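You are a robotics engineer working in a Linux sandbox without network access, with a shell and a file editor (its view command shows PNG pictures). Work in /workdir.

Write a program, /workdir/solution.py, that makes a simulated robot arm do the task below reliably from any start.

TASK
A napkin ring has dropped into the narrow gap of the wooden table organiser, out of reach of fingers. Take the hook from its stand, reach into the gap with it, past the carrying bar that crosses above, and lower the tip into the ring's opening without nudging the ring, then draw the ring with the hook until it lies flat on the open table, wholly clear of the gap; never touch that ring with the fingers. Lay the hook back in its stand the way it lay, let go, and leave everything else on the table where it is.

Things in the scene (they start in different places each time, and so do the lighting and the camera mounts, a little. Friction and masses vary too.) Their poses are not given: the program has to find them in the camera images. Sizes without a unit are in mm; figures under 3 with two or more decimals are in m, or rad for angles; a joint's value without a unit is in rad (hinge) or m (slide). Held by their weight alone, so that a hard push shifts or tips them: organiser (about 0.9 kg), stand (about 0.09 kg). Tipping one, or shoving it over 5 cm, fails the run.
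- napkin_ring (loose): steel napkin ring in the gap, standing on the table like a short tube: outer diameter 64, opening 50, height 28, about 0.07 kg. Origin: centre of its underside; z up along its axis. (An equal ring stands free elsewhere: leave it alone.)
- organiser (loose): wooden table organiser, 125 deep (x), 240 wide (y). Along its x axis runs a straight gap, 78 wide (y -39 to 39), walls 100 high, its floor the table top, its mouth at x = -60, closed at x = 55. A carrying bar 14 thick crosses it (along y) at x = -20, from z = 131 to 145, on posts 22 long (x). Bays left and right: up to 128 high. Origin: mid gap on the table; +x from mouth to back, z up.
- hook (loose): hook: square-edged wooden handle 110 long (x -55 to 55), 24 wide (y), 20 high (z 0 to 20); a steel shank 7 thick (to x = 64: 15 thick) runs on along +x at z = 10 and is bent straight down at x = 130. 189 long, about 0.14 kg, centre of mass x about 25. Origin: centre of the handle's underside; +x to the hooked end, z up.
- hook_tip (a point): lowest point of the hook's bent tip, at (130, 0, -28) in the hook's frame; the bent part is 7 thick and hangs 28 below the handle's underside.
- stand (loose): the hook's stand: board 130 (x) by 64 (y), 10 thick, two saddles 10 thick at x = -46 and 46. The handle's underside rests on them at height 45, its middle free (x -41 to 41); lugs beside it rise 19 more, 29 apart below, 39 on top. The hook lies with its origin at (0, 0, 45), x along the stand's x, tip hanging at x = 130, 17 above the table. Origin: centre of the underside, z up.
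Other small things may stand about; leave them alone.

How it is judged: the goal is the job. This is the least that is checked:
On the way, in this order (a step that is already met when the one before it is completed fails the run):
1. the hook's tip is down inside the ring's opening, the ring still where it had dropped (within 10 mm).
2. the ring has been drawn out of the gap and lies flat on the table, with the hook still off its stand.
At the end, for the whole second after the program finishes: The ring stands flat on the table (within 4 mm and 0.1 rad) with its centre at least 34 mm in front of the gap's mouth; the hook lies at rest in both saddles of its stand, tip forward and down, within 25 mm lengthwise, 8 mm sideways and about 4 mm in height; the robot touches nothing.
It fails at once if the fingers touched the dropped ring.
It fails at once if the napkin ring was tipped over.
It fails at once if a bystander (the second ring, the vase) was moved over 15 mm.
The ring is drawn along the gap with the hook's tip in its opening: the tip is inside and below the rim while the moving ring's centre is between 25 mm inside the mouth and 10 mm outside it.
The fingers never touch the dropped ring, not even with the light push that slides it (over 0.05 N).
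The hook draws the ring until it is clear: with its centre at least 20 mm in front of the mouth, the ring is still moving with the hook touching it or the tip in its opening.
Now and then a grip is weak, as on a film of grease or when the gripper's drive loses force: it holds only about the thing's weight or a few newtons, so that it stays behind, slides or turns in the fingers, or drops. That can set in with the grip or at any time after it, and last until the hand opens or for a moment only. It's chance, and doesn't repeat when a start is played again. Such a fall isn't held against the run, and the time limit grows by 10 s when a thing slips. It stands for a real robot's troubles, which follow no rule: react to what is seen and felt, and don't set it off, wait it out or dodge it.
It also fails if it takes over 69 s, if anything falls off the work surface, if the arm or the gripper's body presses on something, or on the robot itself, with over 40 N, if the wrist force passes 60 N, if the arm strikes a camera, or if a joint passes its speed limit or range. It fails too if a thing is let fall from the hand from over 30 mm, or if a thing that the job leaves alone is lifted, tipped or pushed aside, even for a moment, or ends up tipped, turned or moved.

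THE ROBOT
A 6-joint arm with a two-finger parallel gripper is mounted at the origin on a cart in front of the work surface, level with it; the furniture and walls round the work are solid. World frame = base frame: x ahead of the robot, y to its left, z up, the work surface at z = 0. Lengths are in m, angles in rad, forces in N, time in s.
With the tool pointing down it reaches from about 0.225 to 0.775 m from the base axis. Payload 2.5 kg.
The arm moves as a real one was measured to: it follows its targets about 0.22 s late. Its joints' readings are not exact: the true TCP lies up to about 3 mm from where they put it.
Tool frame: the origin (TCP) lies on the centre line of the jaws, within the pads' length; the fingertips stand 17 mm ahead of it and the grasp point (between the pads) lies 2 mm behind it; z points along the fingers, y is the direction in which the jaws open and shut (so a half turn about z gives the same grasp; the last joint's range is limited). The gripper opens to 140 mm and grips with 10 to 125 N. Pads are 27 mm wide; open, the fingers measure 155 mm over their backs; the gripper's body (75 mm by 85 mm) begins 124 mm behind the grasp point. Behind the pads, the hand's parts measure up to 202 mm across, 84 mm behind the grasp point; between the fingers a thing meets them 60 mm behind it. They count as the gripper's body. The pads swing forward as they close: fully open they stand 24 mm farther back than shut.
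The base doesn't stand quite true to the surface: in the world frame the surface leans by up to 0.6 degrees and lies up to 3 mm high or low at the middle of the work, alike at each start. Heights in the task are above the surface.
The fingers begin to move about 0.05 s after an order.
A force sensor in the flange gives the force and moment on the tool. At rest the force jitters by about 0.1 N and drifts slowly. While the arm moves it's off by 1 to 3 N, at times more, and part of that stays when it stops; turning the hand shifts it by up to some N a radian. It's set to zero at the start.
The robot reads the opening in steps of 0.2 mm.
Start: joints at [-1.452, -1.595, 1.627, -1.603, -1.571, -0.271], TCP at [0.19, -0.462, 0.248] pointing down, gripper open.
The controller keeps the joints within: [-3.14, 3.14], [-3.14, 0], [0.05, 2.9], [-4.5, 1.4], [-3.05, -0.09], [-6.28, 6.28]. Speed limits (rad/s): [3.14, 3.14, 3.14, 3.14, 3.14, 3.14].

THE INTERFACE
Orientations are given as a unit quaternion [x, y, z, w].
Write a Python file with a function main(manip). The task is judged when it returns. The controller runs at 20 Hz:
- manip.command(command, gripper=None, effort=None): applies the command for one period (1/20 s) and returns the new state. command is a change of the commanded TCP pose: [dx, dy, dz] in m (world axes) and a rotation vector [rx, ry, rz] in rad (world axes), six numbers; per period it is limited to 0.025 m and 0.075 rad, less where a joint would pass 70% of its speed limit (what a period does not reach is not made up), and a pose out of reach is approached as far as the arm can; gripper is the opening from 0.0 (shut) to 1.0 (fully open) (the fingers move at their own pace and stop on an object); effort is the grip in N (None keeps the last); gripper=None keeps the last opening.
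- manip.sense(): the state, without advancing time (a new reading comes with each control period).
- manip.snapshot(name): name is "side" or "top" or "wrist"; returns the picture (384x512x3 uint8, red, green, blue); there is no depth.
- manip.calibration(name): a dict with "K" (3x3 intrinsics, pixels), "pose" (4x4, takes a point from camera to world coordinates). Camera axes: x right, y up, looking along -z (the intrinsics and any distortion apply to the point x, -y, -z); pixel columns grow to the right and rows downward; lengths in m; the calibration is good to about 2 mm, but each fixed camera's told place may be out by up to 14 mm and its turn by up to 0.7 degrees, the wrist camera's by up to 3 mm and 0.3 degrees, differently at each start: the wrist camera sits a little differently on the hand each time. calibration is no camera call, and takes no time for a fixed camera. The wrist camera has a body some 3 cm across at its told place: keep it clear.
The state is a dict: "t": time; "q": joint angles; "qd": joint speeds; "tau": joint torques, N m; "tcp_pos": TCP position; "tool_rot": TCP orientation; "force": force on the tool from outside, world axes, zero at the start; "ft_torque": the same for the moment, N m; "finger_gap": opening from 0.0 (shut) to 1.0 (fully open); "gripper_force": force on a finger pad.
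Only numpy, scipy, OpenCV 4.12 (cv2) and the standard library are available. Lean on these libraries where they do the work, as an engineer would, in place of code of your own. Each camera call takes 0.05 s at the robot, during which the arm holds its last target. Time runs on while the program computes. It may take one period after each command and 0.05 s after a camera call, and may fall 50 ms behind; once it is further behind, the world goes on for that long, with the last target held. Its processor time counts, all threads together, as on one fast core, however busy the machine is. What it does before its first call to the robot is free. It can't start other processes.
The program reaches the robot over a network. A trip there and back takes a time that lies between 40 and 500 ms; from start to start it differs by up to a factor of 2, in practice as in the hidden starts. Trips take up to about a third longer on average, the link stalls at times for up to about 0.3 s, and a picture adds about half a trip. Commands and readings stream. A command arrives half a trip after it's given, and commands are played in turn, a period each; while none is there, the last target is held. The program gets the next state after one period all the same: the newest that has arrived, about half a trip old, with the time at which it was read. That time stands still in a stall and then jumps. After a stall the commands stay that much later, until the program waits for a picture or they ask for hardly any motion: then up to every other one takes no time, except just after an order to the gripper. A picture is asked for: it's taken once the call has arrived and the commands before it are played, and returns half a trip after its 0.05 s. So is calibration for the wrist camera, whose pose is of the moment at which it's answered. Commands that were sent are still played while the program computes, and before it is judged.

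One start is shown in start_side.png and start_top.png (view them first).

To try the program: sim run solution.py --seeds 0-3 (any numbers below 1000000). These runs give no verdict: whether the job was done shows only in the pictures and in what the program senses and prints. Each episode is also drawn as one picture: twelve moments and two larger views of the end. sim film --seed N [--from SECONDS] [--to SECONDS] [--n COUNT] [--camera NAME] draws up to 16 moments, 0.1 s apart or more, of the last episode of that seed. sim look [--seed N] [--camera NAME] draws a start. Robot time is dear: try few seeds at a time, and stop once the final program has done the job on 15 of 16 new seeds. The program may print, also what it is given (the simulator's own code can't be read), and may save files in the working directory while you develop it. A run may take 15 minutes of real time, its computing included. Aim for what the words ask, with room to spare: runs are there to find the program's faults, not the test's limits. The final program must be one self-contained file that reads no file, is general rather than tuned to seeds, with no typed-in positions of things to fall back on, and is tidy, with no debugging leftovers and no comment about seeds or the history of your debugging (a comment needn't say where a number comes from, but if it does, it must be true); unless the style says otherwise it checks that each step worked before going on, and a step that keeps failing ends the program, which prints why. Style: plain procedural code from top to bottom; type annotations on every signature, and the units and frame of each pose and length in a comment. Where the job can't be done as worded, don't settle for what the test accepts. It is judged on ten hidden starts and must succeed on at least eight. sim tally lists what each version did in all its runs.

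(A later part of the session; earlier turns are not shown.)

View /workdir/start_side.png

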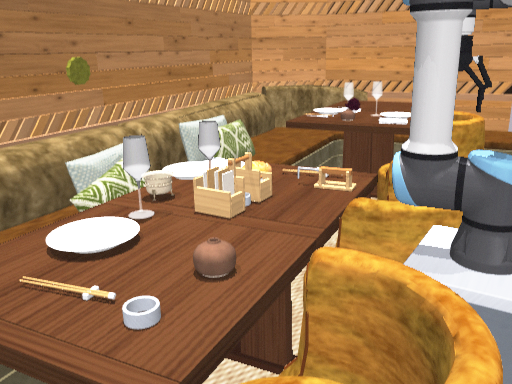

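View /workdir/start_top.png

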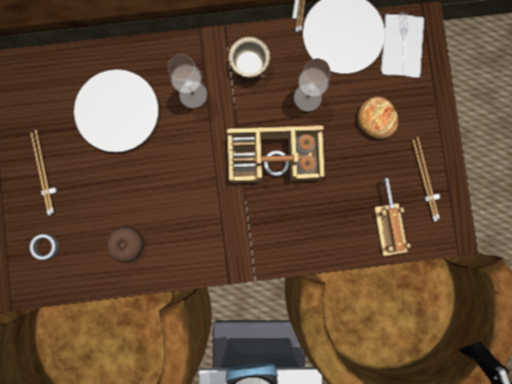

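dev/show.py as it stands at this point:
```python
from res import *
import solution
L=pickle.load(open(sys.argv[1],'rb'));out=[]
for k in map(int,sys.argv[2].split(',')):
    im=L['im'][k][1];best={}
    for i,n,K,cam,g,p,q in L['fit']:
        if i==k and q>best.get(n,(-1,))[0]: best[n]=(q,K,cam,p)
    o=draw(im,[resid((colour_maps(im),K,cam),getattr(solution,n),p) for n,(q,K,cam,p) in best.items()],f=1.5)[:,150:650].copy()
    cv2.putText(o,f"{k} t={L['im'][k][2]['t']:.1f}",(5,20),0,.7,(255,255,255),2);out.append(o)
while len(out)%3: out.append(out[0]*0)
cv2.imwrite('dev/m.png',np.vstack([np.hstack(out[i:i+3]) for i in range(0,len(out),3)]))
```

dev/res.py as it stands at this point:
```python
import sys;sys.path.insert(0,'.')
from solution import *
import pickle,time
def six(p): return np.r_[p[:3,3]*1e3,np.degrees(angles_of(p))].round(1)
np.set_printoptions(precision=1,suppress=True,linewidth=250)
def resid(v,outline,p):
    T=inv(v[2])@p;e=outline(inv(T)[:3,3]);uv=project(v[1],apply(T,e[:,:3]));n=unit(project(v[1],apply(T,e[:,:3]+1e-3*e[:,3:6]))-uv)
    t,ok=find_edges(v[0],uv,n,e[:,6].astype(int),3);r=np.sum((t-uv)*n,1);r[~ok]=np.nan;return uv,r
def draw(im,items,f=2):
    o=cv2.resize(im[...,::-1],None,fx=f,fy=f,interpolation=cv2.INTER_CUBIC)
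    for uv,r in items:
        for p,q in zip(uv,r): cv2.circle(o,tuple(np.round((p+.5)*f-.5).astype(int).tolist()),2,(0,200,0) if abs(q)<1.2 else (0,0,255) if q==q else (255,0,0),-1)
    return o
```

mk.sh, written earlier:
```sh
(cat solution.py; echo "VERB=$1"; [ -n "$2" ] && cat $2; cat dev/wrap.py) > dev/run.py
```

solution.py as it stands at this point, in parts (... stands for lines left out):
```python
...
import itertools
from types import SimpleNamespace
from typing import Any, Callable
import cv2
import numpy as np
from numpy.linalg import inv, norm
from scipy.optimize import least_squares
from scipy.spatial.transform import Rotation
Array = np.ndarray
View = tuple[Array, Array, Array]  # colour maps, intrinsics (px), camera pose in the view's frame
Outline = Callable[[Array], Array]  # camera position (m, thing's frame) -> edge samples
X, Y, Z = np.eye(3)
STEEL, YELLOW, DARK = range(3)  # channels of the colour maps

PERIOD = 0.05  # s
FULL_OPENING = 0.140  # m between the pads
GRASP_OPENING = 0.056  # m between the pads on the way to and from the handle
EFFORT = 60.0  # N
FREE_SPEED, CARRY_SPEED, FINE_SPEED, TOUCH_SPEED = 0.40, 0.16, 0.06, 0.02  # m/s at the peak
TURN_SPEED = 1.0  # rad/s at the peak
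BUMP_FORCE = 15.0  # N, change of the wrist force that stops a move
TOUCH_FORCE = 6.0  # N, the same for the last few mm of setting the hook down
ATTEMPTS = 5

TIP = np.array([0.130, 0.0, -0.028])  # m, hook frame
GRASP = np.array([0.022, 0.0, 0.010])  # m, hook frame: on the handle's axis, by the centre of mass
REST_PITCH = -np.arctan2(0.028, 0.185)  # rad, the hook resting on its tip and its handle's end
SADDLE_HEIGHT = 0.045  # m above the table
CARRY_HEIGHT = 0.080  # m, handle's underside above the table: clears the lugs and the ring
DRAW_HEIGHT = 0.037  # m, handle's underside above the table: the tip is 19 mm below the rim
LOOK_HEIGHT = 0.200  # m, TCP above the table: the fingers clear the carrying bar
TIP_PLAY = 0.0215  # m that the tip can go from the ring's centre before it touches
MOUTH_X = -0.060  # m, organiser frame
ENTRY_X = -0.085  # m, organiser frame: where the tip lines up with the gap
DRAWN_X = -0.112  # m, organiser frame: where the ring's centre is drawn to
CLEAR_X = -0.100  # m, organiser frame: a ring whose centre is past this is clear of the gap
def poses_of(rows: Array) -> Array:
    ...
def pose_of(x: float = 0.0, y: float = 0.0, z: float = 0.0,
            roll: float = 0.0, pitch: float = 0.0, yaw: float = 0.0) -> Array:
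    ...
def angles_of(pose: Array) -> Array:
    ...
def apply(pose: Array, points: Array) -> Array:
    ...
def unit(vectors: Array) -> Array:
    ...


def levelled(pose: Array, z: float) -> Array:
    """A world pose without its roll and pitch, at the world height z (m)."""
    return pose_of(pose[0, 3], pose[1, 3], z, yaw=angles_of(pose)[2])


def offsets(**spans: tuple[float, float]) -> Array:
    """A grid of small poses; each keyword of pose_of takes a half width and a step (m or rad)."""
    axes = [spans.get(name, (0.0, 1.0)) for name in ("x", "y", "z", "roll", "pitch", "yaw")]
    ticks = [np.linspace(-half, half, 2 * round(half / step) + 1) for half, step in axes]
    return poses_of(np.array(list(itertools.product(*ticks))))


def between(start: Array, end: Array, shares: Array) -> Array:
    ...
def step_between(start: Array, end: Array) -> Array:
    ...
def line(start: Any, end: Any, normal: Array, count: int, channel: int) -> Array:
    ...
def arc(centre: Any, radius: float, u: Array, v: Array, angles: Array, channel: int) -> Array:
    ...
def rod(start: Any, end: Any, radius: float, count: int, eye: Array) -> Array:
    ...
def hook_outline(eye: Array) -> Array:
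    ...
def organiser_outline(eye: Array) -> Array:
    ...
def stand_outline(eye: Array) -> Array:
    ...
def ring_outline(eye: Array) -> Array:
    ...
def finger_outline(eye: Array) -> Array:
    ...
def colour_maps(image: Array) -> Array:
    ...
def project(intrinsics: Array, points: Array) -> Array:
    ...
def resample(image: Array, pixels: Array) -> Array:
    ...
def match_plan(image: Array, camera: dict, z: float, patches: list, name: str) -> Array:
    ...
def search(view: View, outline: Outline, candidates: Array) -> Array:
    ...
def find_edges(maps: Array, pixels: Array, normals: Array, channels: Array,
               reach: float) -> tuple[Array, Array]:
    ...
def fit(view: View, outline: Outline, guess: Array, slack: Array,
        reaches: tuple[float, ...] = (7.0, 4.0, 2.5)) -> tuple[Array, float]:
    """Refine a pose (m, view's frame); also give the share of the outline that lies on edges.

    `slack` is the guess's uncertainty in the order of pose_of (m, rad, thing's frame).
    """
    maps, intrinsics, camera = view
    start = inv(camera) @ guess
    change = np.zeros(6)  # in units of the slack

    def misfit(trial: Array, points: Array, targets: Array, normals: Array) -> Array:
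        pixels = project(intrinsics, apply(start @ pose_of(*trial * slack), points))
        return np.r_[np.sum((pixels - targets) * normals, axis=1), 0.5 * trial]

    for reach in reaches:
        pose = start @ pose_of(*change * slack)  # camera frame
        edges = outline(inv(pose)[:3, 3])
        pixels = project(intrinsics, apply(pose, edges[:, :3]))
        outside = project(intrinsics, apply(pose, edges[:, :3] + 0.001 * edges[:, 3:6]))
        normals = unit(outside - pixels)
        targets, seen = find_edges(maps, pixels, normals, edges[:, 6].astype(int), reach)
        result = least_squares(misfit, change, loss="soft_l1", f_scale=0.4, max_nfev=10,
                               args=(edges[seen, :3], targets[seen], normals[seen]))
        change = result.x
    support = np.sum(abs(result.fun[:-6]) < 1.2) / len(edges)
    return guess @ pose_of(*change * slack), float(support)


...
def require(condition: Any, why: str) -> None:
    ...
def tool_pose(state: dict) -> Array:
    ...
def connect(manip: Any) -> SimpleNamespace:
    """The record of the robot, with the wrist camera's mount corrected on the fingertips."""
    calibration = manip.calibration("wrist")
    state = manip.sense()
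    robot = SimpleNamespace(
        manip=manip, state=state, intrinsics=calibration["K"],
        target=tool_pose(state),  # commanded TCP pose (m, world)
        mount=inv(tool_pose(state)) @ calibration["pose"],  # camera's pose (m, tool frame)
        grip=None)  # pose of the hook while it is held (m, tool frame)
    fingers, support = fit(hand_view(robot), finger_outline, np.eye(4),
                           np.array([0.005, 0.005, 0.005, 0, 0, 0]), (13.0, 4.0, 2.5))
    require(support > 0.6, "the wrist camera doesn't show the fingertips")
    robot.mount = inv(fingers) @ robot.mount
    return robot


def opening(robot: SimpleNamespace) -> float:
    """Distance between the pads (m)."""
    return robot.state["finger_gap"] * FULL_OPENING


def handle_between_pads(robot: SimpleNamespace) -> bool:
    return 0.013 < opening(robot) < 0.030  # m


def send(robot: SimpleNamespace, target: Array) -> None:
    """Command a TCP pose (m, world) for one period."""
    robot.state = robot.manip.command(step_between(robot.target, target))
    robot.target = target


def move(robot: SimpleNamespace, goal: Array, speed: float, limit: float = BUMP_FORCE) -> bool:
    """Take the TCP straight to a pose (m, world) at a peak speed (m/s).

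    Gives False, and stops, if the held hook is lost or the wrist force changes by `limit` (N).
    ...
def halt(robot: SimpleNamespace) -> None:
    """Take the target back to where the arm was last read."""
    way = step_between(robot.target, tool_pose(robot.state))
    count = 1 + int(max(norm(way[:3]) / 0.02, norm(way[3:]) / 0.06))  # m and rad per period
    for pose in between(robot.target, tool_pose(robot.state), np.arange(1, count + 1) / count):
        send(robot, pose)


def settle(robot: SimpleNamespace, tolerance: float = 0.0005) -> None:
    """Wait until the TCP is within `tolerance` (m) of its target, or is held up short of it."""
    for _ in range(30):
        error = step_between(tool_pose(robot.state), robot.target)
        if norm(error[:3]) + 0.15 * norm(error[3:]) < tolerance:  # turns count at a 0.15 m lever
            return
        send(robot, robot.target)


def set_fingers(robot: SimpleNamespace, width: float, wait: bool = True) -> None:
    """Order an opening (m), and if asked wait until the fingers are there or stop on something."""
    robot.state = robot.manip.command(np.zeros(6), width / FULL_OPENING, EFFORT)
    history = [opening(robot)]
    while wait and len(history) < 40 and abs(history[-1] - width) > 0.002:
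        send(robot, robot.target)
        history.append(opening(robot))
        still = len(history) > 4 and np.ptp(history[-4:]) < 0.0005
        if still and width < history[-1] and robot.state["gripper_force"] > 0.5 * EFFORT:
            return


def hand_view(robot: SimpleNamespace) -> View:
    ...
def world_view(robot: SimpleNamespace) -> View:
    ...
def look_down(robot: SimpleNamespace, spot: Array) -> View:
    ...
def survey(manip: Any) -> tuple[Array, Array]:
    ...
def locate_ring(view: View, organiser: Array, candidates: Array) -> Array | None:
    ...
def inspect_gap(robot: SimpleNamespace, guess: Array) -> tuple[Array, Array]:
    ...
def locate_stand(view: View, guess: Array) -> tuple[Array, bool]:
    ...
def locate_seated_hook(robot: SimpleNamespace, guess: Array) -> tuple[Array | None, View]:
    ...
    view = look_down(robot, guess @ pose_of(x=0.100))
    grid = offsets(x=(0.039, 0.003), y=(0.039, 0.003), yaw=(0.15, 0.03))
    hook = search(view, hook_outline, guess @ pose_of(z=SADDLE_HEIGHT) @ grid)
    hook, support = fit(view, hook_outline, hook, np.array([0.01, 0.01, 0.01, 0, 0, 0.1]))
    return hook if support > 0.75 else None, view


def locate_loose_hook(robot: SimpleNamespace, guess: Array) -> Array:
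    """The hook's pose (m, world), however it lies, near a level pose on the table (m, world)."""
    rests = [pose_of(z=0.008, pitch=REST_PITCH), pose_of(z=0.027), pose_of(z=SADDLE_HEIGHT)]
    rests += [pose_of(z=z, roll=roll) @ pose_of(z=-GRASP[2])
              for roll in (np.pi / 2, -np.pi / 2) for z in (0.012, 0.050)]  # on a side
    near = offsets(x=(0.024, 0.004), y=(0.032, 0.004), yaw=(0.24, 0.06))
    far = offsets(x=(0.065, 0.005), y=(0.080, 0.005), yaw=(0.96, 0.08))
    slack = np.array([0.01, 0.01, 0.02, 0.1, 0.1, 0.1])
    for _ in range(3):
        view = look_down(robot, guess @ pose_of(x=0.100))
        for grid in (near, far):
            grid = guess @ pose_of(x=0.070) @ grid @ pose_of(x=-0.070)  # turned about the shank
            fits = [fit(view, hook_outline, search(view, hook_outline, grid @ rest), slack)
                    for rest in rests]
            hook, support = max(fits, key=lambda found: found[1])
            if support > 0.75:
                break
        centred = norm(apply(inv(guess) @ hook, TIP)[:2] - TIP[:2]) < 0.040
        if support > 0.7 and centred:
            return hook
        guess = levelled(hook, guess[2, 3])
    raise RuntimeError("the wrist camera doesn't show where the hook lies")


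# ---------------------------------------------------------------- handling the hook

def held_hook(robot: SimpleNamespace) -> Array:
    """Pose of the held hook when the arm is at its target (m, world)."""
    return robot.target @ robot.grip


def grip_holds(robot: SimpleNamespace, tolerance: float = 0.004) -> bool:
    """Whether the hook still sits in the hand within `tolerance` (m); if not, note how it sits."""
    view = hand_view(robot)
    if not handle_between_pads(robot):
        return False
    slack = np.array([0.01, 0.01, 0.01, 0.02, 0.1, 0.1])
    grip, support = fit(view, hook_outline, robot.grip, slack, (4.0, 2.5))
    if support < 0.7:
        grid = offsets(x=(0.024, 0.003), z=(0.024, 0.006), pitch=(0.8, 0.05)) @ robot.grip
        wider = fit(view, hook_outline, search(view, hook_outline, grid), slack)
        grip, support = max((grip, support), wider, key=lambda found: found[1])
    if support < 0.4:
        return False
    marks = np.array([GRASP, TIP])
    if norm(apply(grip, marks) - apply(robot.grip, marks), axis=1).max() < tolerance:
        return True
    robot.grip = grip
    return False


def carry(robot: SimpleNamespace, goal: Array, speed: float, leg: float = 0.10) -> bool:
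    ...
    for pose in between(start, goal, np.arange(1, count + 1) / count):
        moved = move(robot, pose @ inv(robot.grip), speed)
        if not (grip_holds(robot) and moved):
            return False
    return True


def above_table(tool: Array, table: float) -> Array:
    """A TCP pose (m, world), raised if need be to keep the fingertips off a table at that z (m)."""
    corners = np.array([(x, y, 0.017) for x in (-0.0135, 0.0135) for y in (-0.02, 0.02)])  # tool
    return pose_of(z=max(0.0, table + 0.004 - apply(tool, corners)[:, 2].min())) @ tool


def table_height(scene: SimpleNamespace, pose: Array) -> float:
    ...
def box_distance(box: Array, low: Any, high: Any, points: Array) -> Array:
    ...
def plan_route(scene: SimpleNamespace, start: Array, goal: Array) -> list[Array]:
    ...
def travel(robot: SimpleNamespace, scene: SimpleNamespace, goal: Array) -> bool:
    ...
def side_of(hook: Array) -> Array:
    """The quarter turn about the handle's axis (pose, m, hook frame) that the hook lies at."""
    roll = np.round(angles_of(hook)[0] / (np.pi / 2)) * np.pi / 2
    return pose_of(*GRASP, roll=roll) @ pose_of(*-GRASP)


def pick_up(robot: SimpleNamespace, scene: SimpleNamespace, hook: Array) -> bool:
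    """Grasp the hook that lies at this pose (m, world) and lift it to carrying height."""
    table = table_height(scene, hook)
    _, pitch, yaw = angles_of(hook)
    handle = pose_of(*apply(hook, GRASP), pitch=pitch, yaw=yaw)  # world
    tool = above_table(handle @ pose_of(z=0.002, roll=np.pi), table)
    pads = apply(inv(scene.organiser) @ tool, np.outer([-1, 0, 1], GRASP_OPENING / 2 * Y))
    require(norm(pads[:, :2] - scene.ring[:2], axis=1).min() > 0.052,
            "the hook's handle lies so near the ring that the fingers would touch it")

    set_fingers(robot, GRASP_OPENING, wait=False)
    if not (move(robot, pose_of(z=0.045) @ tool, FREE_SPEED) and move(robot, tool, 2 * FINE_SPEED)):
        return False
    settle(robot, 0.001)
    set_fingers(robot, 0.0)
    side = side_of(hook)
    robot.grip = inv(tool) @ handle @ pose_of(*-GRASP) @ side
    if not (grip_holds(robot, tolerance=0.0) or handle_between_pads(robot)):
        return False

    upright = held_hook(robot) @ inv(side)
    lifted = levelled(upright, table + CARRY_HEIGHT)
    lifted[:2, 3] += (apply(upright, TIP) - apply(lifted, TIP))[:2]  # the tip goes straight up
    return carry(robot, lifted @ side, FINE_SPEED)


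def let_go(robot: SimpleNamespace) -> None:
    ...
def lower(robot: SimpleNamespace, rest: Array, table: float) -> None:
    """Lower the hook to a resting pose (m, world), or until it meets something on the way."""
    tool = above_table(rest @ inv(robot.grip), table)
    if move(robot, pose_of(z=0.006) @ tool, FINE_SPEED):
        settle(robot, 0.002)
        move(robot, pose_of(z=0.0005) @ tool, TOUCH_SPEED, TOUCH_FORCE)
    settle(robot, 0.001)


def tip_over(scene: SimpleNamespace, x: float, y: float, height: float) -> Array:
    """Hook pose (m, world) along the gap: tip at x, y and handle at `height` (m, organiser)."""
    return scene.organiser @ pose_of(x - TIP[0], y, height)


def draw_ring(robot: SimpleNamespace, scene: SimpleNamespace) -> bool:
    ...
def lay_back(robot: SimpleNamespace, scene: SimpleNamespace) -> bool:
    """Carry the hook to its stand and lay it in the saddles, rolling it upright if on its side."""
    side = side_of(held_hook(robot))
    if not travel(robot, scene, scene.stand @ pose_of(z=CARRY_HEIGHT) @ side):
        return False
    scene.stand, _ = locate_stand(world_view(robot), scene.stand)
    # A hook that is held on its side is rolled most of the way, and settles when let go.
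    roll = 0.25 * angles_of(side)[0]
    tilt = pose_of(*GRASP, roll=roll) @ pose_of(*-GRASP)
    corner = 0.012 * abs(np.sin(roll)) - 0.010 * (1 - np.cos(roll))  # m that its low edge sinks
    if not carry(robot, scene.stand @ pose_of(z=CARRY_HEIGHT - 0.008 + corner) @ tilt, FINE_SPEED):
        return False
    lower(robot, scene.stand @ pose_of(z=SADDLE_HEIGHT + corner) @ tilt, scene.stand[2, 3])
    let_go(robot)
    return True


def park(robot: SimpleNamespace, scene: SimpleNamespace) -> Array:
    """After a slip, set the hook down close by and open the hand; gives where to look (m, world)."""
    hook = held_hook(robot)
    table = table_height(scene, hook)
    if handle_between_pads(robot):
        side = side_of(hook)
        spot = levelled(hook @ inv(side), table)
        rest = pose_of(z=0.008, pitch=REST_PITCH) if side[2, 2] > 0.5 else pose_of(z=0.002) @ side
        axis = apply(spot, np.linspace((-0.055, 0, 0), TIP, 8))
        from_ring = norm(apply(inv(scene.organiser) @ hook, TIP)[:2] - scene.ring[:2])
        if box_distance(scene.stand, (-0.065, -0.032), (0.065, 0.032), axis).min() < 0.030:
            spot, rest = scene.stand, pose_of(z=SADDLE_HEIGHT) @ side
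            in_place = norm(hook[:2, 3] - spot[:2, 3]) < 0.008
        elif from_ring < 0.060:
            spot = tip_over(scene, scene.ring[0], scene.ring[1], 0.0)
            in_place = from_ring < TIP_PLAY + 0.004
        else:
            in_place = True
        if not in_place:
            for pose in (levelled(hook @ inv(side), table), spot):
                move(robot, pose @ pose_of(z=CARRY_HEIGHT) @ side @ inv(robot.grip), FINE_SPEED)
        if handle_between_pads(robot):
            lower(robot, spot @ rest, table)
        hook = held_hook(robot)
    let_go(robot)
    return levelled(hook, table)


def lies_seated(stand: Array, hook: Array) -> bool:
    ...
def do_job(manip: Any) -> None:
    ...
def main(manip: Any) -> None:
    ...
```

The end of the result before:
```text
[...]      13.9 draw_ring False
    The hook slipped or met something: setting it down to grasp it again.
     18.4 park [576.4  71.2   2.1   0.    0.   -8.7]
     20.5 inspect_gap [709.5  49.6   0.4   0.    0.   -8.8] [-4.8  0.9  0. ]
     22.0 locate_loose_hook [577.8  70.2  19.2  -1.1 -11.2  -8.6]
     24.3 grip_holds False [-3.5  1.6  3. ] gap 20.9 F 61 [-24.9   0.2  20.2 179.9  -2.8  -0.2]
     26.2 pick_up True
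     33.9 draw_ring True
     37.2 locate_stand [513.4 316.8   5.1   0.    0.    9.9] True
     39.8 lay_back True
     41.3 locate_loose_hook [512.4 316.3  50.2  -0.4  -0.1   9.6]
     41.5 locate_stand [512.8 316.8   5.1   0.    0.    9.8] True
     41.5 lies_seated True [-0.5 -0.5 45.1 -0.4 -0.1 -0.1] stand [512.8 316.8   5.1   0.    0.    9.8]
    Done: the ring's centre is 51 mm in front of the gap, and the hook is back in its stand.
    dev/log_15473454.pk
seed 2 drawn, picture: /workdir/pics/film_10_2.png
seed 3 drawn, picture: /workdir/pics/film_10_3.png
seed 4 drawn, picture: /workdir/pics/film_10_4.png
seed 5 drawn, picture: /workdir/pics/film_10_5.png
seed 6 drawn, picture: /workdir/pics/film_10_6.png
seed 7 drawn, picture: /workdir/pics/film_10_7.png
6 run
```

```bash
cd /workdir; python3 dev/show.py dev/log_15456883.pk 9,10,11,12,13,14
cat > dev/tr.py <<'E'
import pickle,sys,numpy as np
np.set_printoptions(precision=1,suppress=True)
L=pickle.load(open(sys.argv[1],'rb'));a,b,k=map(float,sys.argv[2:5])
for s,c,g in L['st'][::int(k)]:
  if a<s['t']<b: print('%.2f'%s['t'],s['tcp_pos']*1e3,s['force'],'%.1f %.1f'%(s['finger_gap']*140,s['gripper_force']),g if g is not None else '')
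E
python3 dev/tr.py dev/log_15420429.pk 7.4 9.5 2;python3 dev/tr.py dev/log_15420429.pk 9.5 25 25; python3 dev/tr.py dev/log_15420429.pk 25.4 28.4 2
```

View /workdir/dev/m.png

```text
7.48 [539.1 318.5  65.8] [ 4.  -2.1  0. ] 56.0 0.0 
7.58 [539.1 318.5  63.9] [ 4.2 -1.6 -0.3] 56.0 0.0 
7.67 [539.1 318.5  63.2] [ 4.5 -1.6 -0.2] 56.0 0.0 0.0
7.78 [539.1 318.5  62.8] [ 4.6 -1.6 -0.3] 48.0 0.0 
7.88 [539.1 318.5  62.7] [ 3.  -3.4 10.8] 23.4 11.0 
7.98 [539.3 318.6  63. ] [ 4.2 -1.3  3.9] 21.4 61.1 
8.07 [539.3 318.6  63. ] [ 3.9 -1.6  3.9] 21.4 61.1 
8.32 [539.2 318.6  62.7] [ 4.8 -0.8  0.6] 23.7 6.1 
8.42 [539.1 318.6  62.7] [ 4.8 -0.9 -0.6] 23.7 6.0 
8.53 [539.  318.5  63.5] [ 4.5 -1.1 -1.2] 23.7 5.9 
8.62 [539.  318.6  65.7] [ 5.6 -1.9 -0.3] 21.2 63.4 
8.72 [539.  318.5  69.2] [ 4.4 -1.7 -1.8] 21.2 63.2 
8.82 [539.  318.5  73.5] [ 4.5 -2.1 -2.1] 21.2 63.2 
8.93 [539.  318.5  79.3] [ 4.2 -1.7 -1.5] 21.2 63.2 
9.03 [539.  318.5  84.7] [ 4.4 -1.4 -1.9] 21.2 63.2 
9.12 [539.  318.5  89.7] [ 4.5 -1.8 -1. ] 21.2 63.2 
9.37 [539.  318.5  96.8] [ 4.3 -1.8 -1.4] 21.2 63.2 
9.46 [539.  318.2  97.6] [ 4.3 -1.7 -1.2] 21.2 63.2 
10.12 [537.3 251.4  97. ] [ 4.  -2.  -1.6] 21.2 63.2 
11.66 [533.3 129.2  94.7] [ 4.7 -0.  -1.8] 21.2 63.2 
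13.06 [571.8  37.4  93.4] [ 3.  -1.6 -1.3] 21.2 63.2 
14.46 [611.8  27.6  62.1] [ 4.1 -2.2 -0.6] 21.2 63.2 
15.86 [576.7  36.7  50.3] [ 4.5 -2.4 -1.1] 21.2 63.2 
17.26 [529.8  49.1  50.3] [ 4.6 -2.2 -1.6] 21.2 63.2 
18.79 [484.7  61.2  50.3] [ 3.9 -1.6 -1.2] 21.2 63.2 
20.18 [505.2  56.2  73.3] [ 4.1 -1.8 -1.3] 21.2 63.2 
21.72 [511.1 100.7  94.1] [ 3.5 -2.3 -1.6] 21.2 63.2 
23.24 [527.2 230.9  96.5] [ 3.9 -2.5 -0.7] 21.2 63.2 
24.79 [538.3 318.7  97.4] [ 4.7 -1.9 -0.8] 21.2 63.2 
25.49 [538.9 319.   79.1] [ 4.3 -1.9 -1.3] 21.2 63.2 
25.59 [539.  319.   74.8] [ 4.7 -1.2 -1.5] 21.2 63.2 
25.69 [538.9 319.   71.7] [ 5.  -1.6 -1.1] 21.2 63.2 
25.79 [538.9 319.   70.3] [ 4.6 -1.7 -1. ] 21.2 63.2 
25.89 [538.9 319.   69.6] [ 5.  -1.7 -0.5] 21.2 63.2 
25.99 [538.9 319.   69.2] [ 4.3 -1.4 -0.5] 21.2 63.2 
26.09 [538.9 319.   68.3] [ 4.8 -1.5 -0.7] 21.2 63.2 
26.18 [538.9 319.   67.1] [ 5.  -1.7 -1. ] 21.2 63.2 
26.29 [538.9 319.   65.6] [ 4.8 -1.8 -0.9] 21.2 63.3 
26.39 [539.2 319.1  65.3] [ 0.4 -3.2 11.9] 21.2 64.6 
26.49 [539.4 319.2  65.3] [-0.8 -3.2 15.3] 21.2 64.9 
26.59 [539.4 319.2  65.3] [-0.6 -3.7 16.7] 21.2 65.0 
26.69 [539.5 319.2  65.3] [-0.9 -3.6 17.4] 21.2 65.1 
26.78 [539.5 319.2  65.2] [-1.  -3.7 17.1] 21.2 65.1 
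26.89 [539.5 319.2  65.2] [-1.1 -3.4 17.6] 21.2 65.1 
26.99 [539.5 319.2  65.2] [-1.2 -3.8 17.8] 21.2 65.1 
27.09 [539.5 319.2  65.2] [-1.2 -3.8 17.7] 21.2 65.1 
27.19 [539.5 319.2  65.2] [-1.1 -3.5 17.8] 21.2 65.1 
27.29 [539.5 319.2  65.2] [-1.  -3.7 17.7] 21.2 65.1 
27.39 [539.5 319.2  65.2] [-1.1 -3.7 17.7] 21.2 65.1 
27.49 [539.5 319.2  65.2] [-1.  -3.6 17.6] 21.2 65.1 
27.59 [539.5 319.2  65.2] [-1.1 -3.7 17.8] 21.2 65.1 
27.69 [539.5 319.2  65.2] [-1.1 -3.7 17.7] 21.2 65.1 
27.79 [539.5 319.2  65.2] [-1.  -3.8 17.5] 21.2 65.1 
27.88 [539.1 319.1  64.2] [ 4.3 -1.6  0.3] 39.4 0.0 
27.99 [539.  319.   63.9] [ 3.9 -1.9  0.3] 56.0 0.0 
28.09 [539.  319.   63.9] [ 3.9 -1.6  0.4] 56.0 0.0 
28.19 [538.9 319.   64.3] [ 4.3 -1.7 -0.3] 56.0 0.0 
28.29 [538.9 319.   68. ] [ 4.5 -2.  -0.8] 56.0 0.0 
28.39 [538.9 319.   76.5] [ 4.4 -2.3 -0. ] 56.0 0.0
```

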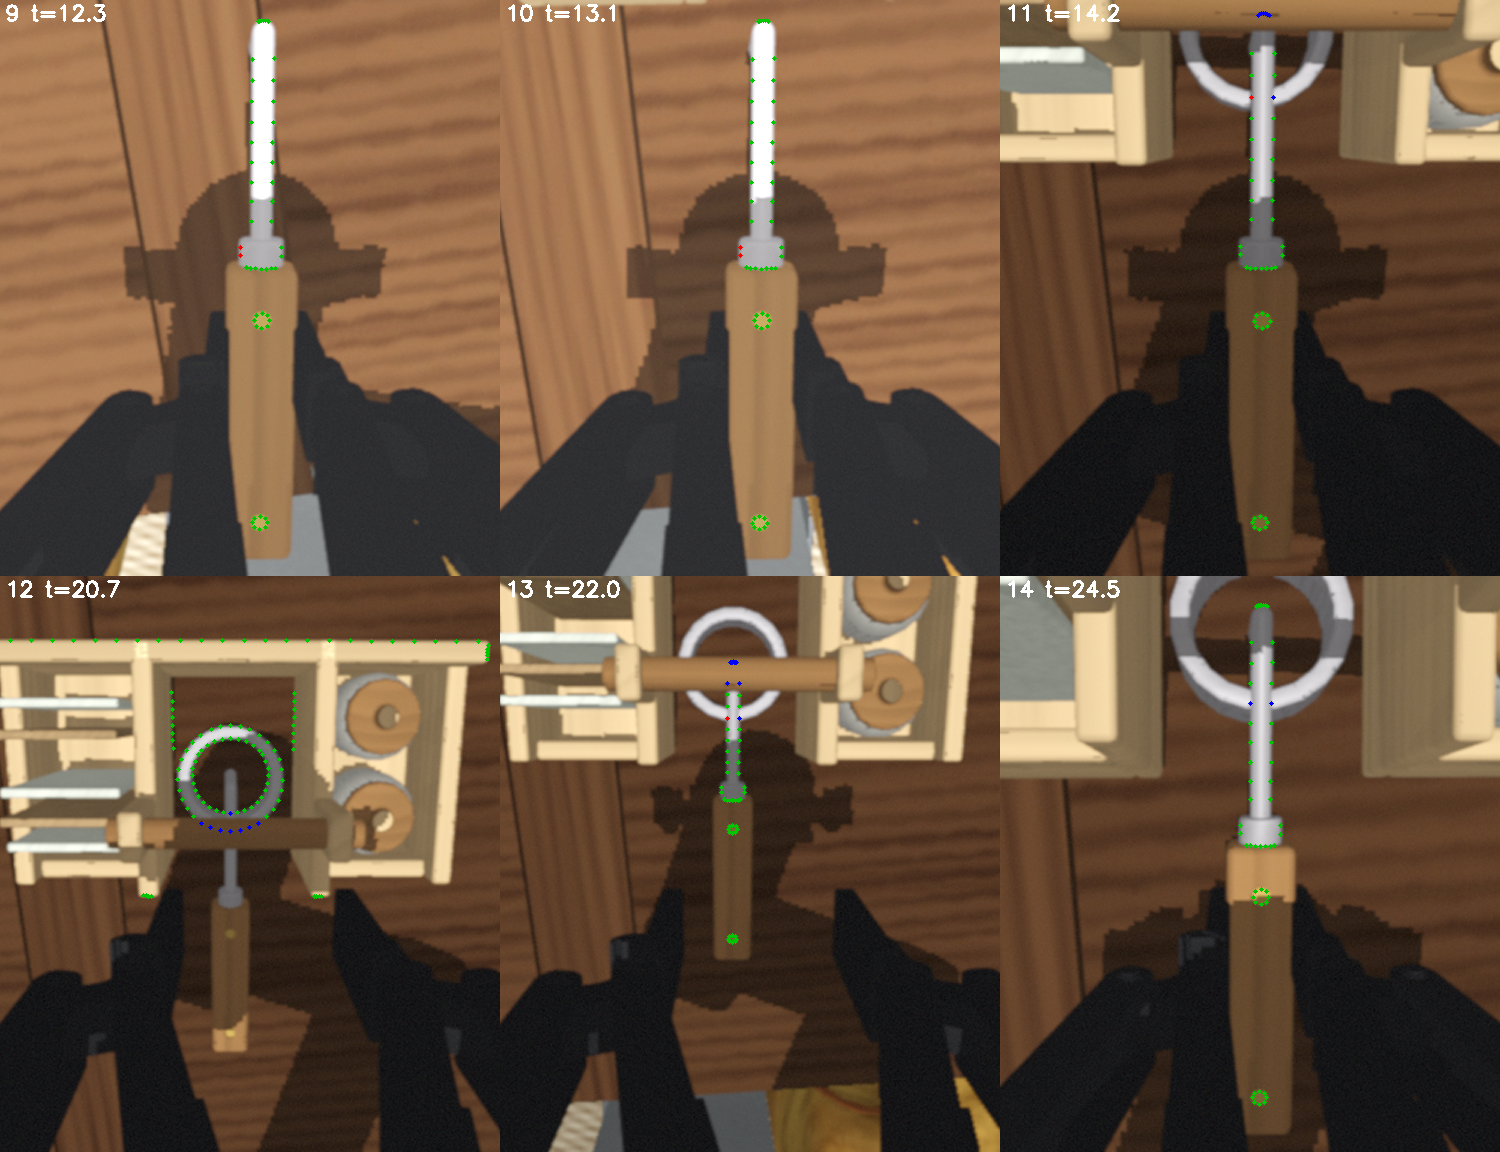

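```bash
cd /workdir; cat > dev/ed1.py <<'E'
s=open('solution.py').read()
def rep(a,b):
    global s
    assert s.count(a)==1,(s.count(a),a)
    s=s.replace(a,b)
def swap(start,end,new):
    global s
    i=s.index(start);j=s.index(end,i);s=s[:i]+new+s[j:]
rep("0.40, 0.16, 0.06, 0.02  #","0.40, 0.16, 0.06, 0.012  #")
rep("TOUCH_FORCE = 6.0","TOUCH_FORCE = 4.0")
rep("    support = np.sum(abs(result.fun[:-6]) < 1.2) / len(edges)\n","    support = np.sum(np.exp(-(result.fun[:-6] / 1.5) ** 2)) / len(edges)  # misfit in px\n")
rep("""        grip=None)  # pose of the hook while it is held (m, tool frame)""","""        grip=None,  # pose of the hook while it is held, as last seen (m, tool frame)
        first_grip=None)  # the same, as seen when the fingers had just closed""")
swap("def handle_between_pads","def send(",'''def handle_between_pads(robot: SimpleNamespace) -> bool:
    return 0.013 < opening(robot) < 0.030  # m


def fingers_press(robot: SimpleNamespace) -> bool:
    return robot.state["gripper_force"] > 0.4 * EFFORT


''')
swap("def move(","def halt(",'''def move(robot: SimpleNamespace, goal: Array, speed: float, limit: float = BUMP_FORCE,
         go_on: Callable[[SimpleNamespace], bool] | None = None) -> bool:
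    """Take the TCP straight to a pose (m, world) at a peak speed (m/s).

    Stops and gives False if the wrist force changes by `limit` (N) or `go_on` says no.
    """
    way = step_between(robot.target, goal)
    gentle = 2.0 * np.sqrt(norm(way[:3]))  # s: keeps the acceleration to 1.5 m/s^2
    duration = max(1.5 * norm(way[:3]) / speed, 1.5 * norm(way[3:]) / TURN_SPEED, gentle, PERIOD)
    times = np.linspace(0, 1, int(np.ceil(duration / PERIOD)) + 1)[1:]
    force = robot.state["force"]
    for pose in between(robot.target, goal, 3 * times**2 - 2 * times**3):
        send(robot, pose)
        if norm(robot.state["force"] - force) > limit:
            halt(robot)
            return False
        if go_on is not None and not go_on(robot):
            return False
    return True


''')
rep('''        still = len(history) > 4 and np.ptp(history[-4:]) < 0.0005
        if still and width < history[-1] and robot.state["gripper_force"] > 0.5 * EFFORT:
            return''','''        pinching = width < history[-1] < history[0] - 0.005 and robot.state["gripper_force"] > 0.5
        if pinching and len(history) > 4 and np.ptp(history[-4:]) < 0.0005:
            return''')
swap("def locate_loose_hook","# ---------------------------------------------------------------- handling",'''def locate_loose_hook(robot: SimpleNamespace, guess: Array) -> Array:
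    """The hook's pose (m, world), however it lies, near a level pose on the table (m, world)."""
    # The ways it may lie (m, frame of the guess): in the stand, on the table, or propped up.
    likely = [pose_of(z=SADDLE_HEIGHT), pose_of(z=REST_HEIGHT, pitch=REST_PITCH)]
    likely += [pose_of(z=0.002) @ rolled(s * np.pi / 2) for s in (1, -1)]
    propped = [pose_of(z=0.030, pitch=pitch) for pitch in (-0.35, 0.0, 0.25)]
    propped += [pose_of(z=z, pitch=pitch) @ rolled(s * roll) for s in (1, -1) for z, pitch, roll
                in ((REST_HEIGHT, REST_PITCH, 0.6), (0.015, -0.2, np.pi / 2), (0.047, 0, np.pi / 2))]
    near = offsets(x=(0.024, 0.004), y=(0.032, 0.004), yaw=(0.24, 0.06))
    far = offsets(x=(0.065, 0.005), y=(0.080, 0.005), yaw=(0.96, 0.08))
    slack = np.array([0.01, 0.01, 0.004, 0.1, 0.02, 0.1])
    for _ in range(3):
        view = look_down(robot, guess @ pose_of(x=0.100))
        fits = []
        for grid, rests in ((near, likely), (far, likely), (near, propped)):
            grid = guess @ pose_of(x=0.070) @ grid @ pose_of(x=-0.070)  # turned about the shank
            fits += [fit(view, hook_outline, search(view, hook_outline, grid @ rest), slack)
                     for rest in rests]
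            hook, support = max(fits, key=lambda found: found[1])
            if support > 0.85:
                break
        centred = norm(apply(inv(guess) @ hook, TIP)[:2] - TIP[:2]) < 0.050
        if support > 0.6 and centred:
            return hook
        if support > 0.4:
            guess = levelled(hook, guess[2, 3])
    raise RuntimeError("the wrist camera doesn't show where the hook lies")


''')
swap("def grip_holds","def above_table",'''def measure_grip(robot: SimpleNamespace) -> bool:
    """Update how the hook sits in the hand from a picture; False if it isn't there."""
    view = hand_view(robot)
    if not handle_between_pads(robot):
        return False
    slack = np.array([0.004, 0.004, 0.002, 0.02, 0.01, 0.05])
    grip, support = fit(view, hook_outline, robot.grip, slack, (4.0, 2.5))
    if support < 0.7:
        grid = offsets(x=(0.024, 0.003), z=(0.024, 0.004), pitch=(0.8, 0.05)) @ robot.grip
        other, better = fit(view, hook_outline, search(view, hook_outline, grid), 3 * slack)
        if better > support + 0.05:
            grip, support = other, better
    if support > 0.4:
        robot.grip = grip
    return support > 0.4


def grip_holds(robot: SimpleNamespace) -> bool:
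    """Whether the fingers press on the hook and its handle is seen where it was grasped."""
    if not (measure_grip(robot) and fingers_press(robot)):
        return False
    ends = np.array([(-0.040, 0.0, 0.015), (0.055, 0.0, 0.015)])  # m, hook frame
    now, before = (project(robot.intrinsics, apply(inv(robot.mount) @ grip, ends))
                   for grip in (robot.grip, robot.first_grip))
    return bool(norm(now - before, axis=1).max() < 5.0)  # px: about 2.5 mm or 4 degrees


def carry(robot: SimpleNamespace, goal: Array, speed: float) -> bool:
    """Take the hook straight to a pose (m, world), checking the grip at least every 0.1 m."""
    start = held_hook(robot)
    count = 1 + int(norm(goal[:3, 3] - start[:3, 3]) / 0.1)
    for pose in between(start, goal, np.arange(1, count + 1) / count):
        for _ in range(2):
            arrived = move(robot, pose @ inv(robot.grip), speed, go_on=fingers_press)
            if not grip_holds(robot):
                return False
            if arrived:
                break
        else:
            return False
    return True


''')
rep('''    roll = np.round(angles_of(hook)[0] / (np.pi / 2)) * np.pi / 2
    return pose_of(*GRASP, roll=roll) @ pose_of(*-GRASP)
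''','''    return rolled(np.round(angles_of(hook)[0] / (np.pi / 2)) * np.pi / 2)
''')
rep('''def offsets(''','''def rolled(angle: float) -> Array:
    """A turn (rad) of the hook about its handle's axis, as a pose (m, hook frame)."""
    return pose_of(*GRASP, roll=angle) @ pose_of(*-GRASP)


def offsets(''')
rep("    tilt = pose_of(*GRASP, roll=roll) @ pose_of(*-GRASP)\n","    tilt = rolled(roll)\n")
rep('''    if not (grip_holds(robot, tolerance=0.0) or handle_between_pads(robot)):
        return False
''','''    if not measure_grip(robot):
        return False
    robot.first_grip = robot.grip
''')
rep("SADDLE_HEIGHT = 0.045","REST_HEIGHT = 0.008  # m, the origin of that hook above the table\nSADDLE_HEIGHT = 0.045")
rep("rest = pose_of(z=0.008, pitch=REST_PITCH) if side[2, 2] > 0.5 else pose_of(z=0.002) @ side","upright = side[2, 2] > 0.5\n        rest = pose_of(z=REST_HEIGHT, pitch=REST_PITCH) if upright else pose_of(z=0.002) @ side")
swap("    if move(robot, pose_of(z=0.006) @ tool","def tip_over",'''    if move(robot, pose_of(z=0.006) @ tool, FINE_SPEED, 2 * TOUCH_FORCE, handle_between_pads):
        settle(robot, 0.002)
        move(robot, pose_of(z=0.001) @ tool, TOUCH_SPEED, TOUCH_FORCE, handle_between_pads)
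    settle(robot, 0.001, patience=0.4)


''')
rep('''tolerance: float = 0.0005) -> None:
    """Wait until the TCP is within `tolerance` (m) of its target, or is held up short of it."""
    for _ in range(30):''','''tolerance: float = 0.0005, patience: float = 1.5) -> None:
    """Wait, for at most `patience` (s), until the TCP is within `tolerance` (m) of its target."""
    for _ in range(round(patience / PERIOD)):''')
open('solution.py','w').write(s)
E
python3 dev/ed1.py
cat > dev/fault.py <<'E'
# test fixture: loosen the fingers once, at a set time after the first grasp
_send=send;_F={'t0':None,'n':0}
def send(robot,target):
    if _F['t0'] is None and robot.grip is not None:
        _F['t0']=robot.state['t'];_F['c']=CASES[int(abs(robot.target[0,3])*1e4)%len(CASES)] if not isinstance(CASES,tuple) else CASES;print('CASE',_F['c'])
    g=None
    if _F['t0'] is not None and robot.state['t']>_F['t0']+_F['c'][0]:
        _F['n']+=1
        if _F['n']==1: g=_F['c'][1]/140;print('%.1f loosen'%robot.state['t'])
        if _F['n']==1+_F['c'][2] and robot.grip is not None: g=0.0
    robot.state=robot.manip.command(step_between(robot.target,target),g);robot.target=target
_hv=hand_view
def hand_view(robot):
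    while _F['t0'] is not None and 0<_F['n']<=_F['c'][2]: send(robot,robot.target)
    return _hv(robot)
E
t(){ (cat dev/fault.py; echo "CASES=$2") > dev/f.py; sh dev/mk.sh 0 dev/f.py; sim run dev/run.py --seeds $1; }
t 3 "(2.6,34,4)"; t 7 "(8.6,34,4)"
```

```text
seed 3: ran (38.2 s, 0.9 s of it while the program computed)
  peaks (forces smoothed over 0.04 s; joint_speed as a share of its limit): {'wrist_N': 10.76, 'joint_speed': 0.36}
  printed:
      0.8 connect [  75.1   -9.6 -204.4  167.    -0.    89.9]
      3.8 inspect_gap [693.6 -29.5   0.7   0.    0.    3.4] [-7.4  1.8  0. ]
    CASE (2.6, 34, 4)
      9.1 pick_up True
    10.7 loosen
     10.8 move False [-2.5  0.8 -0.3] gap 31.5 F 0 [-21.3   0.2  13.2 179.9  -0.2  -0.1]
     11.1 grip_holds False [-1.9  0.1 -0.6] gap 5.4 F 0 [  -4.    -6.4   14.5 -173.9  -34.8    1.1]
     11.1 draw_ring False
    The hook slipped or met something: setting it down to grasp it again.
     11.2 move False [-1.9  0.3 -0.8] gap 0.2 F 0 [  -4.    -6.4   14.5 -173.9  -34.8    1.1]
     12.1 park [494.2 159.6   3.9   0.    0.   -5.8]
     13.6 locate_loose_hook [481.5 165.2  23.3   0.1 -11.7  -5.3]
     17.6 pick_up True
     28.5 draw_ring True
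     32.8 locate_stand [510.8 294.3   5.4   0.    0.   -9.1] True
     34.5 move False [-3.4  0.1  6.9] gap 20.6 F 61 [ -25.8   -0.    20.3 -179.9   -1.    -0.2]
     35.2 lay_back True
     36.8 locate_loose_hook [509.  294.8  50.9   0.2  -0.   -9.2]
     36.9 locate_stand [510.1 294.4   5.4   0.    0.   -9.1] True
     36.9 lies_seated True [-1.2  0.2 45.5  0.2 -0.  -0. ] stand [510.1 294.4   5.4   0.    0.   -9.1]
    Done: the ring's centre is 54 mm in front of the gap, and the hook is back in its stand.
    dev/log_15645223.pk
seed 3 drawn, picture: /workdir/pics/film_11_3.png
1 run
seed 7: stopped at 17.52 s: the force at the wrist passed 60 N (17.52 s, 0.35 s of it while the program computed)
  peaks (forces smoothed over 0.04 s; joint_speed as a share of its limit): {'wrist_N': 60.07, 'joint_speed': 0.27}
  printed:
      0.6 connect [  75.2   -9.  -204.9  167.    -0.    89.9]
      3.9 inspect_gap [709.4  49.7   0.7   0.    0.   -8.7] [-4.7  1.   0. ]
    CASE (8.6, 34, 4)
      9.1 pick_up True
    16.7 loosen
     16.9 move False [-2.1  1.2 -0.2] gap 29.4 F 0 [ -21.     0.    12.6 -179.9   -0.1   -0.1]
     17.1 grip_holds False [-1.7  0.9  2.6] gap 18.8 F 59 [ -14.1   -4.    25.6 -179.6    0.5   -0. ]
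     17.1 draw_ring False
    The hook slipped or met something: setting it down to grasp it again.
    dev/log_15672390.pk
seed 7 drawn, picture: /workdir/pics/film_12_7.png
1 run
```

```bash
cd /workdir; cat > dev/fits.py <<'E'
from res import *
L=pickle.load(open(sys.argv[1],'rb'));a,b=map(float,sys.argv[2:4])
for i,n,K,cam,g,p,q in L['fit']:
    t=L['im'][i][2]['t']
    if a<t<b: print(i,'%.1f'%t,n[:5],six(g),six(p),'%.2f'%q)
E
python3 dev/fits.py dev/log_15645223.pk 10 19; python3 dev/fits.py dev/log_15672390.pk 15 19; python3 dev/tr.py dev/log_15672390.pk 16.6 18 1;  python3 dev/show.py dev/log_15672390.pk 12,13; cp dev/m.png dev/m2.png;python3 dev/show.py dev/log_15645223.pk 7,8,9; python3 -c "
import cv2,numpy as np;cv2.imwrite('dev/m.png',np.vstack([cv2.imread('dev/m.png'),cv2.imread('dev/m2.png')]))"
```

View /workdir/dev/m.png

```text
7 10.7 hook_ [-21.3   0.2  13.1 180.   -0.1  -0.1] [-21.3   0.2  13.2 179.9  -0.2  -0.1] 0.91
8 11.1 hook_ [-21.3   0.2  13.2 179.9  -0.2  -0.1] [-21.3   0.2  13.2 179.9  -0.2  -0.1] 0.00
8 11.1 hook_ [  -4.     0.2   22.9 -180.   -34.6   -0.1] [  -4.    -6.4   14.5 -173.9  -34.8    1.1] 0.51
9 13.5 hook_ [478.7 165.2  48.9   0.    0.   -5.8] [477.4 165.4  36.4   0.2   0.1  -5.1] 0.81
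9 13.5 hook_ [478.7 165.2  11.9  -0.   -8.6  -5.8] [481.5 165.2  23.3   0.1 -11.7  -5.3] 0.98
9 13.5 hook_ [470.9 171.8  15.9  90.    0.   -2.4] [479.3 175.1  42.5  90.9  -6.   -5.1] 0.64
9 13.5 hook_ [470.  151.9  15.9 -90.    0.   -2.4] [477.6 155.2  42.  -88.   -6.1  -5.1] 0.64
10 15.8 hook_ [ -22.   -0.   12. -180.    0.    0.] [ -25.5   -0.    19.9 -179.8   -0.4   -0.3] 0.79
11 17.6 hook_ [ -25.5   -0.    19.9 -179.8   -0.4   -0.3] [ -25.4   -0.    19.8 -179.9   -0.6   -0.2] 0.79
12 18.3 hook_ [ -25.4   -0.    19.8 -179.9   -0.6   -0.2] [ -25.5   -0.    19.9 -179.9   -0.7   -0.2] 0.79
13 18.9 hook_ [ -25.5   -0.    19.9 -179.9   -0.7   -0.2] [ -25.4   -0.1   19.7 -179.8   -0.6   -0.2] 0.77
11 16.3 hook_ [ -20.6    0.    11.9 -180.     0.3   -0.1] [ -21.     0.    12.6 -179.9   -0.1   -0.1] 0.86
12 17.1 hook_ [ -21.     0.    12.6 -179.9   -0.1   -0.1] [ -20.9   -2.1   12.6 -179.9   -0.1    1.1] 0.04
12 17.1 hook_ [ -19.2    0.    34.4 -179.9   -5.8   -0.1] [ -14.1   -4.    25.6 -179.6    0.5   -0. ] 0.76
16.61 [538.4  76.6  49.4] [-2.2  1.7 -1.7] 21.5 60.5 
16.66 [537.   76.8  49.4] [-1.8  1.6 -0.9] 21.5 60.5 
16.71 [535.4  77.   49.5] [-1.7  1.7 -1.8] 21.5 60.5 
16.76 [533.5  77.3  49.5] [-1.8  1.8 -2.1] 21.5 60.5 0.24285714285714285
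16.81 [531.3  77.6  49.6] [-1.3  1.3 -1.3] 21.5 60.5 
16.86 [528.9  78.   49.6] [-2.1  1.2 -0.2] 29.4 0.0 
16.91 [526.4  78.4  49.8] [-2.7  1.4  0.2] 33.8 0.0 
16.96 [523.7  78.8  49.9] [-2.7  0.9  0.4] 33.9 0.0 0.0
17.20 [516.1  79.8  50.4] [-1.2  1.6  3.1] 18.8 58.6 
17.25 [515.6  79.9  50.4] [-1.1  1.5  3.2] 18.8 58.6 
17.30 [515.3  79.9  50.4] [-0.6  1.7  3.9] 18.8 58.7 
17.35 [515.3  79.9  50.2] [-3.2  3.   8.4] 18.8 59.2 
17.40 [515.5  79.6  49.8] [-8.   3.3 21.4] 18.8 61.0 
17.45 [516.1  79.1  49.3] [-14.3   4.5  40.4] 18.8 63.9 
Traceback (most recent call last):
  File "/workdir/dev/show.py", line 5, in <module>
    im=L['im'][k][1];best={}
       ~~~~~~~^^^
IndexError: list index out of range
```

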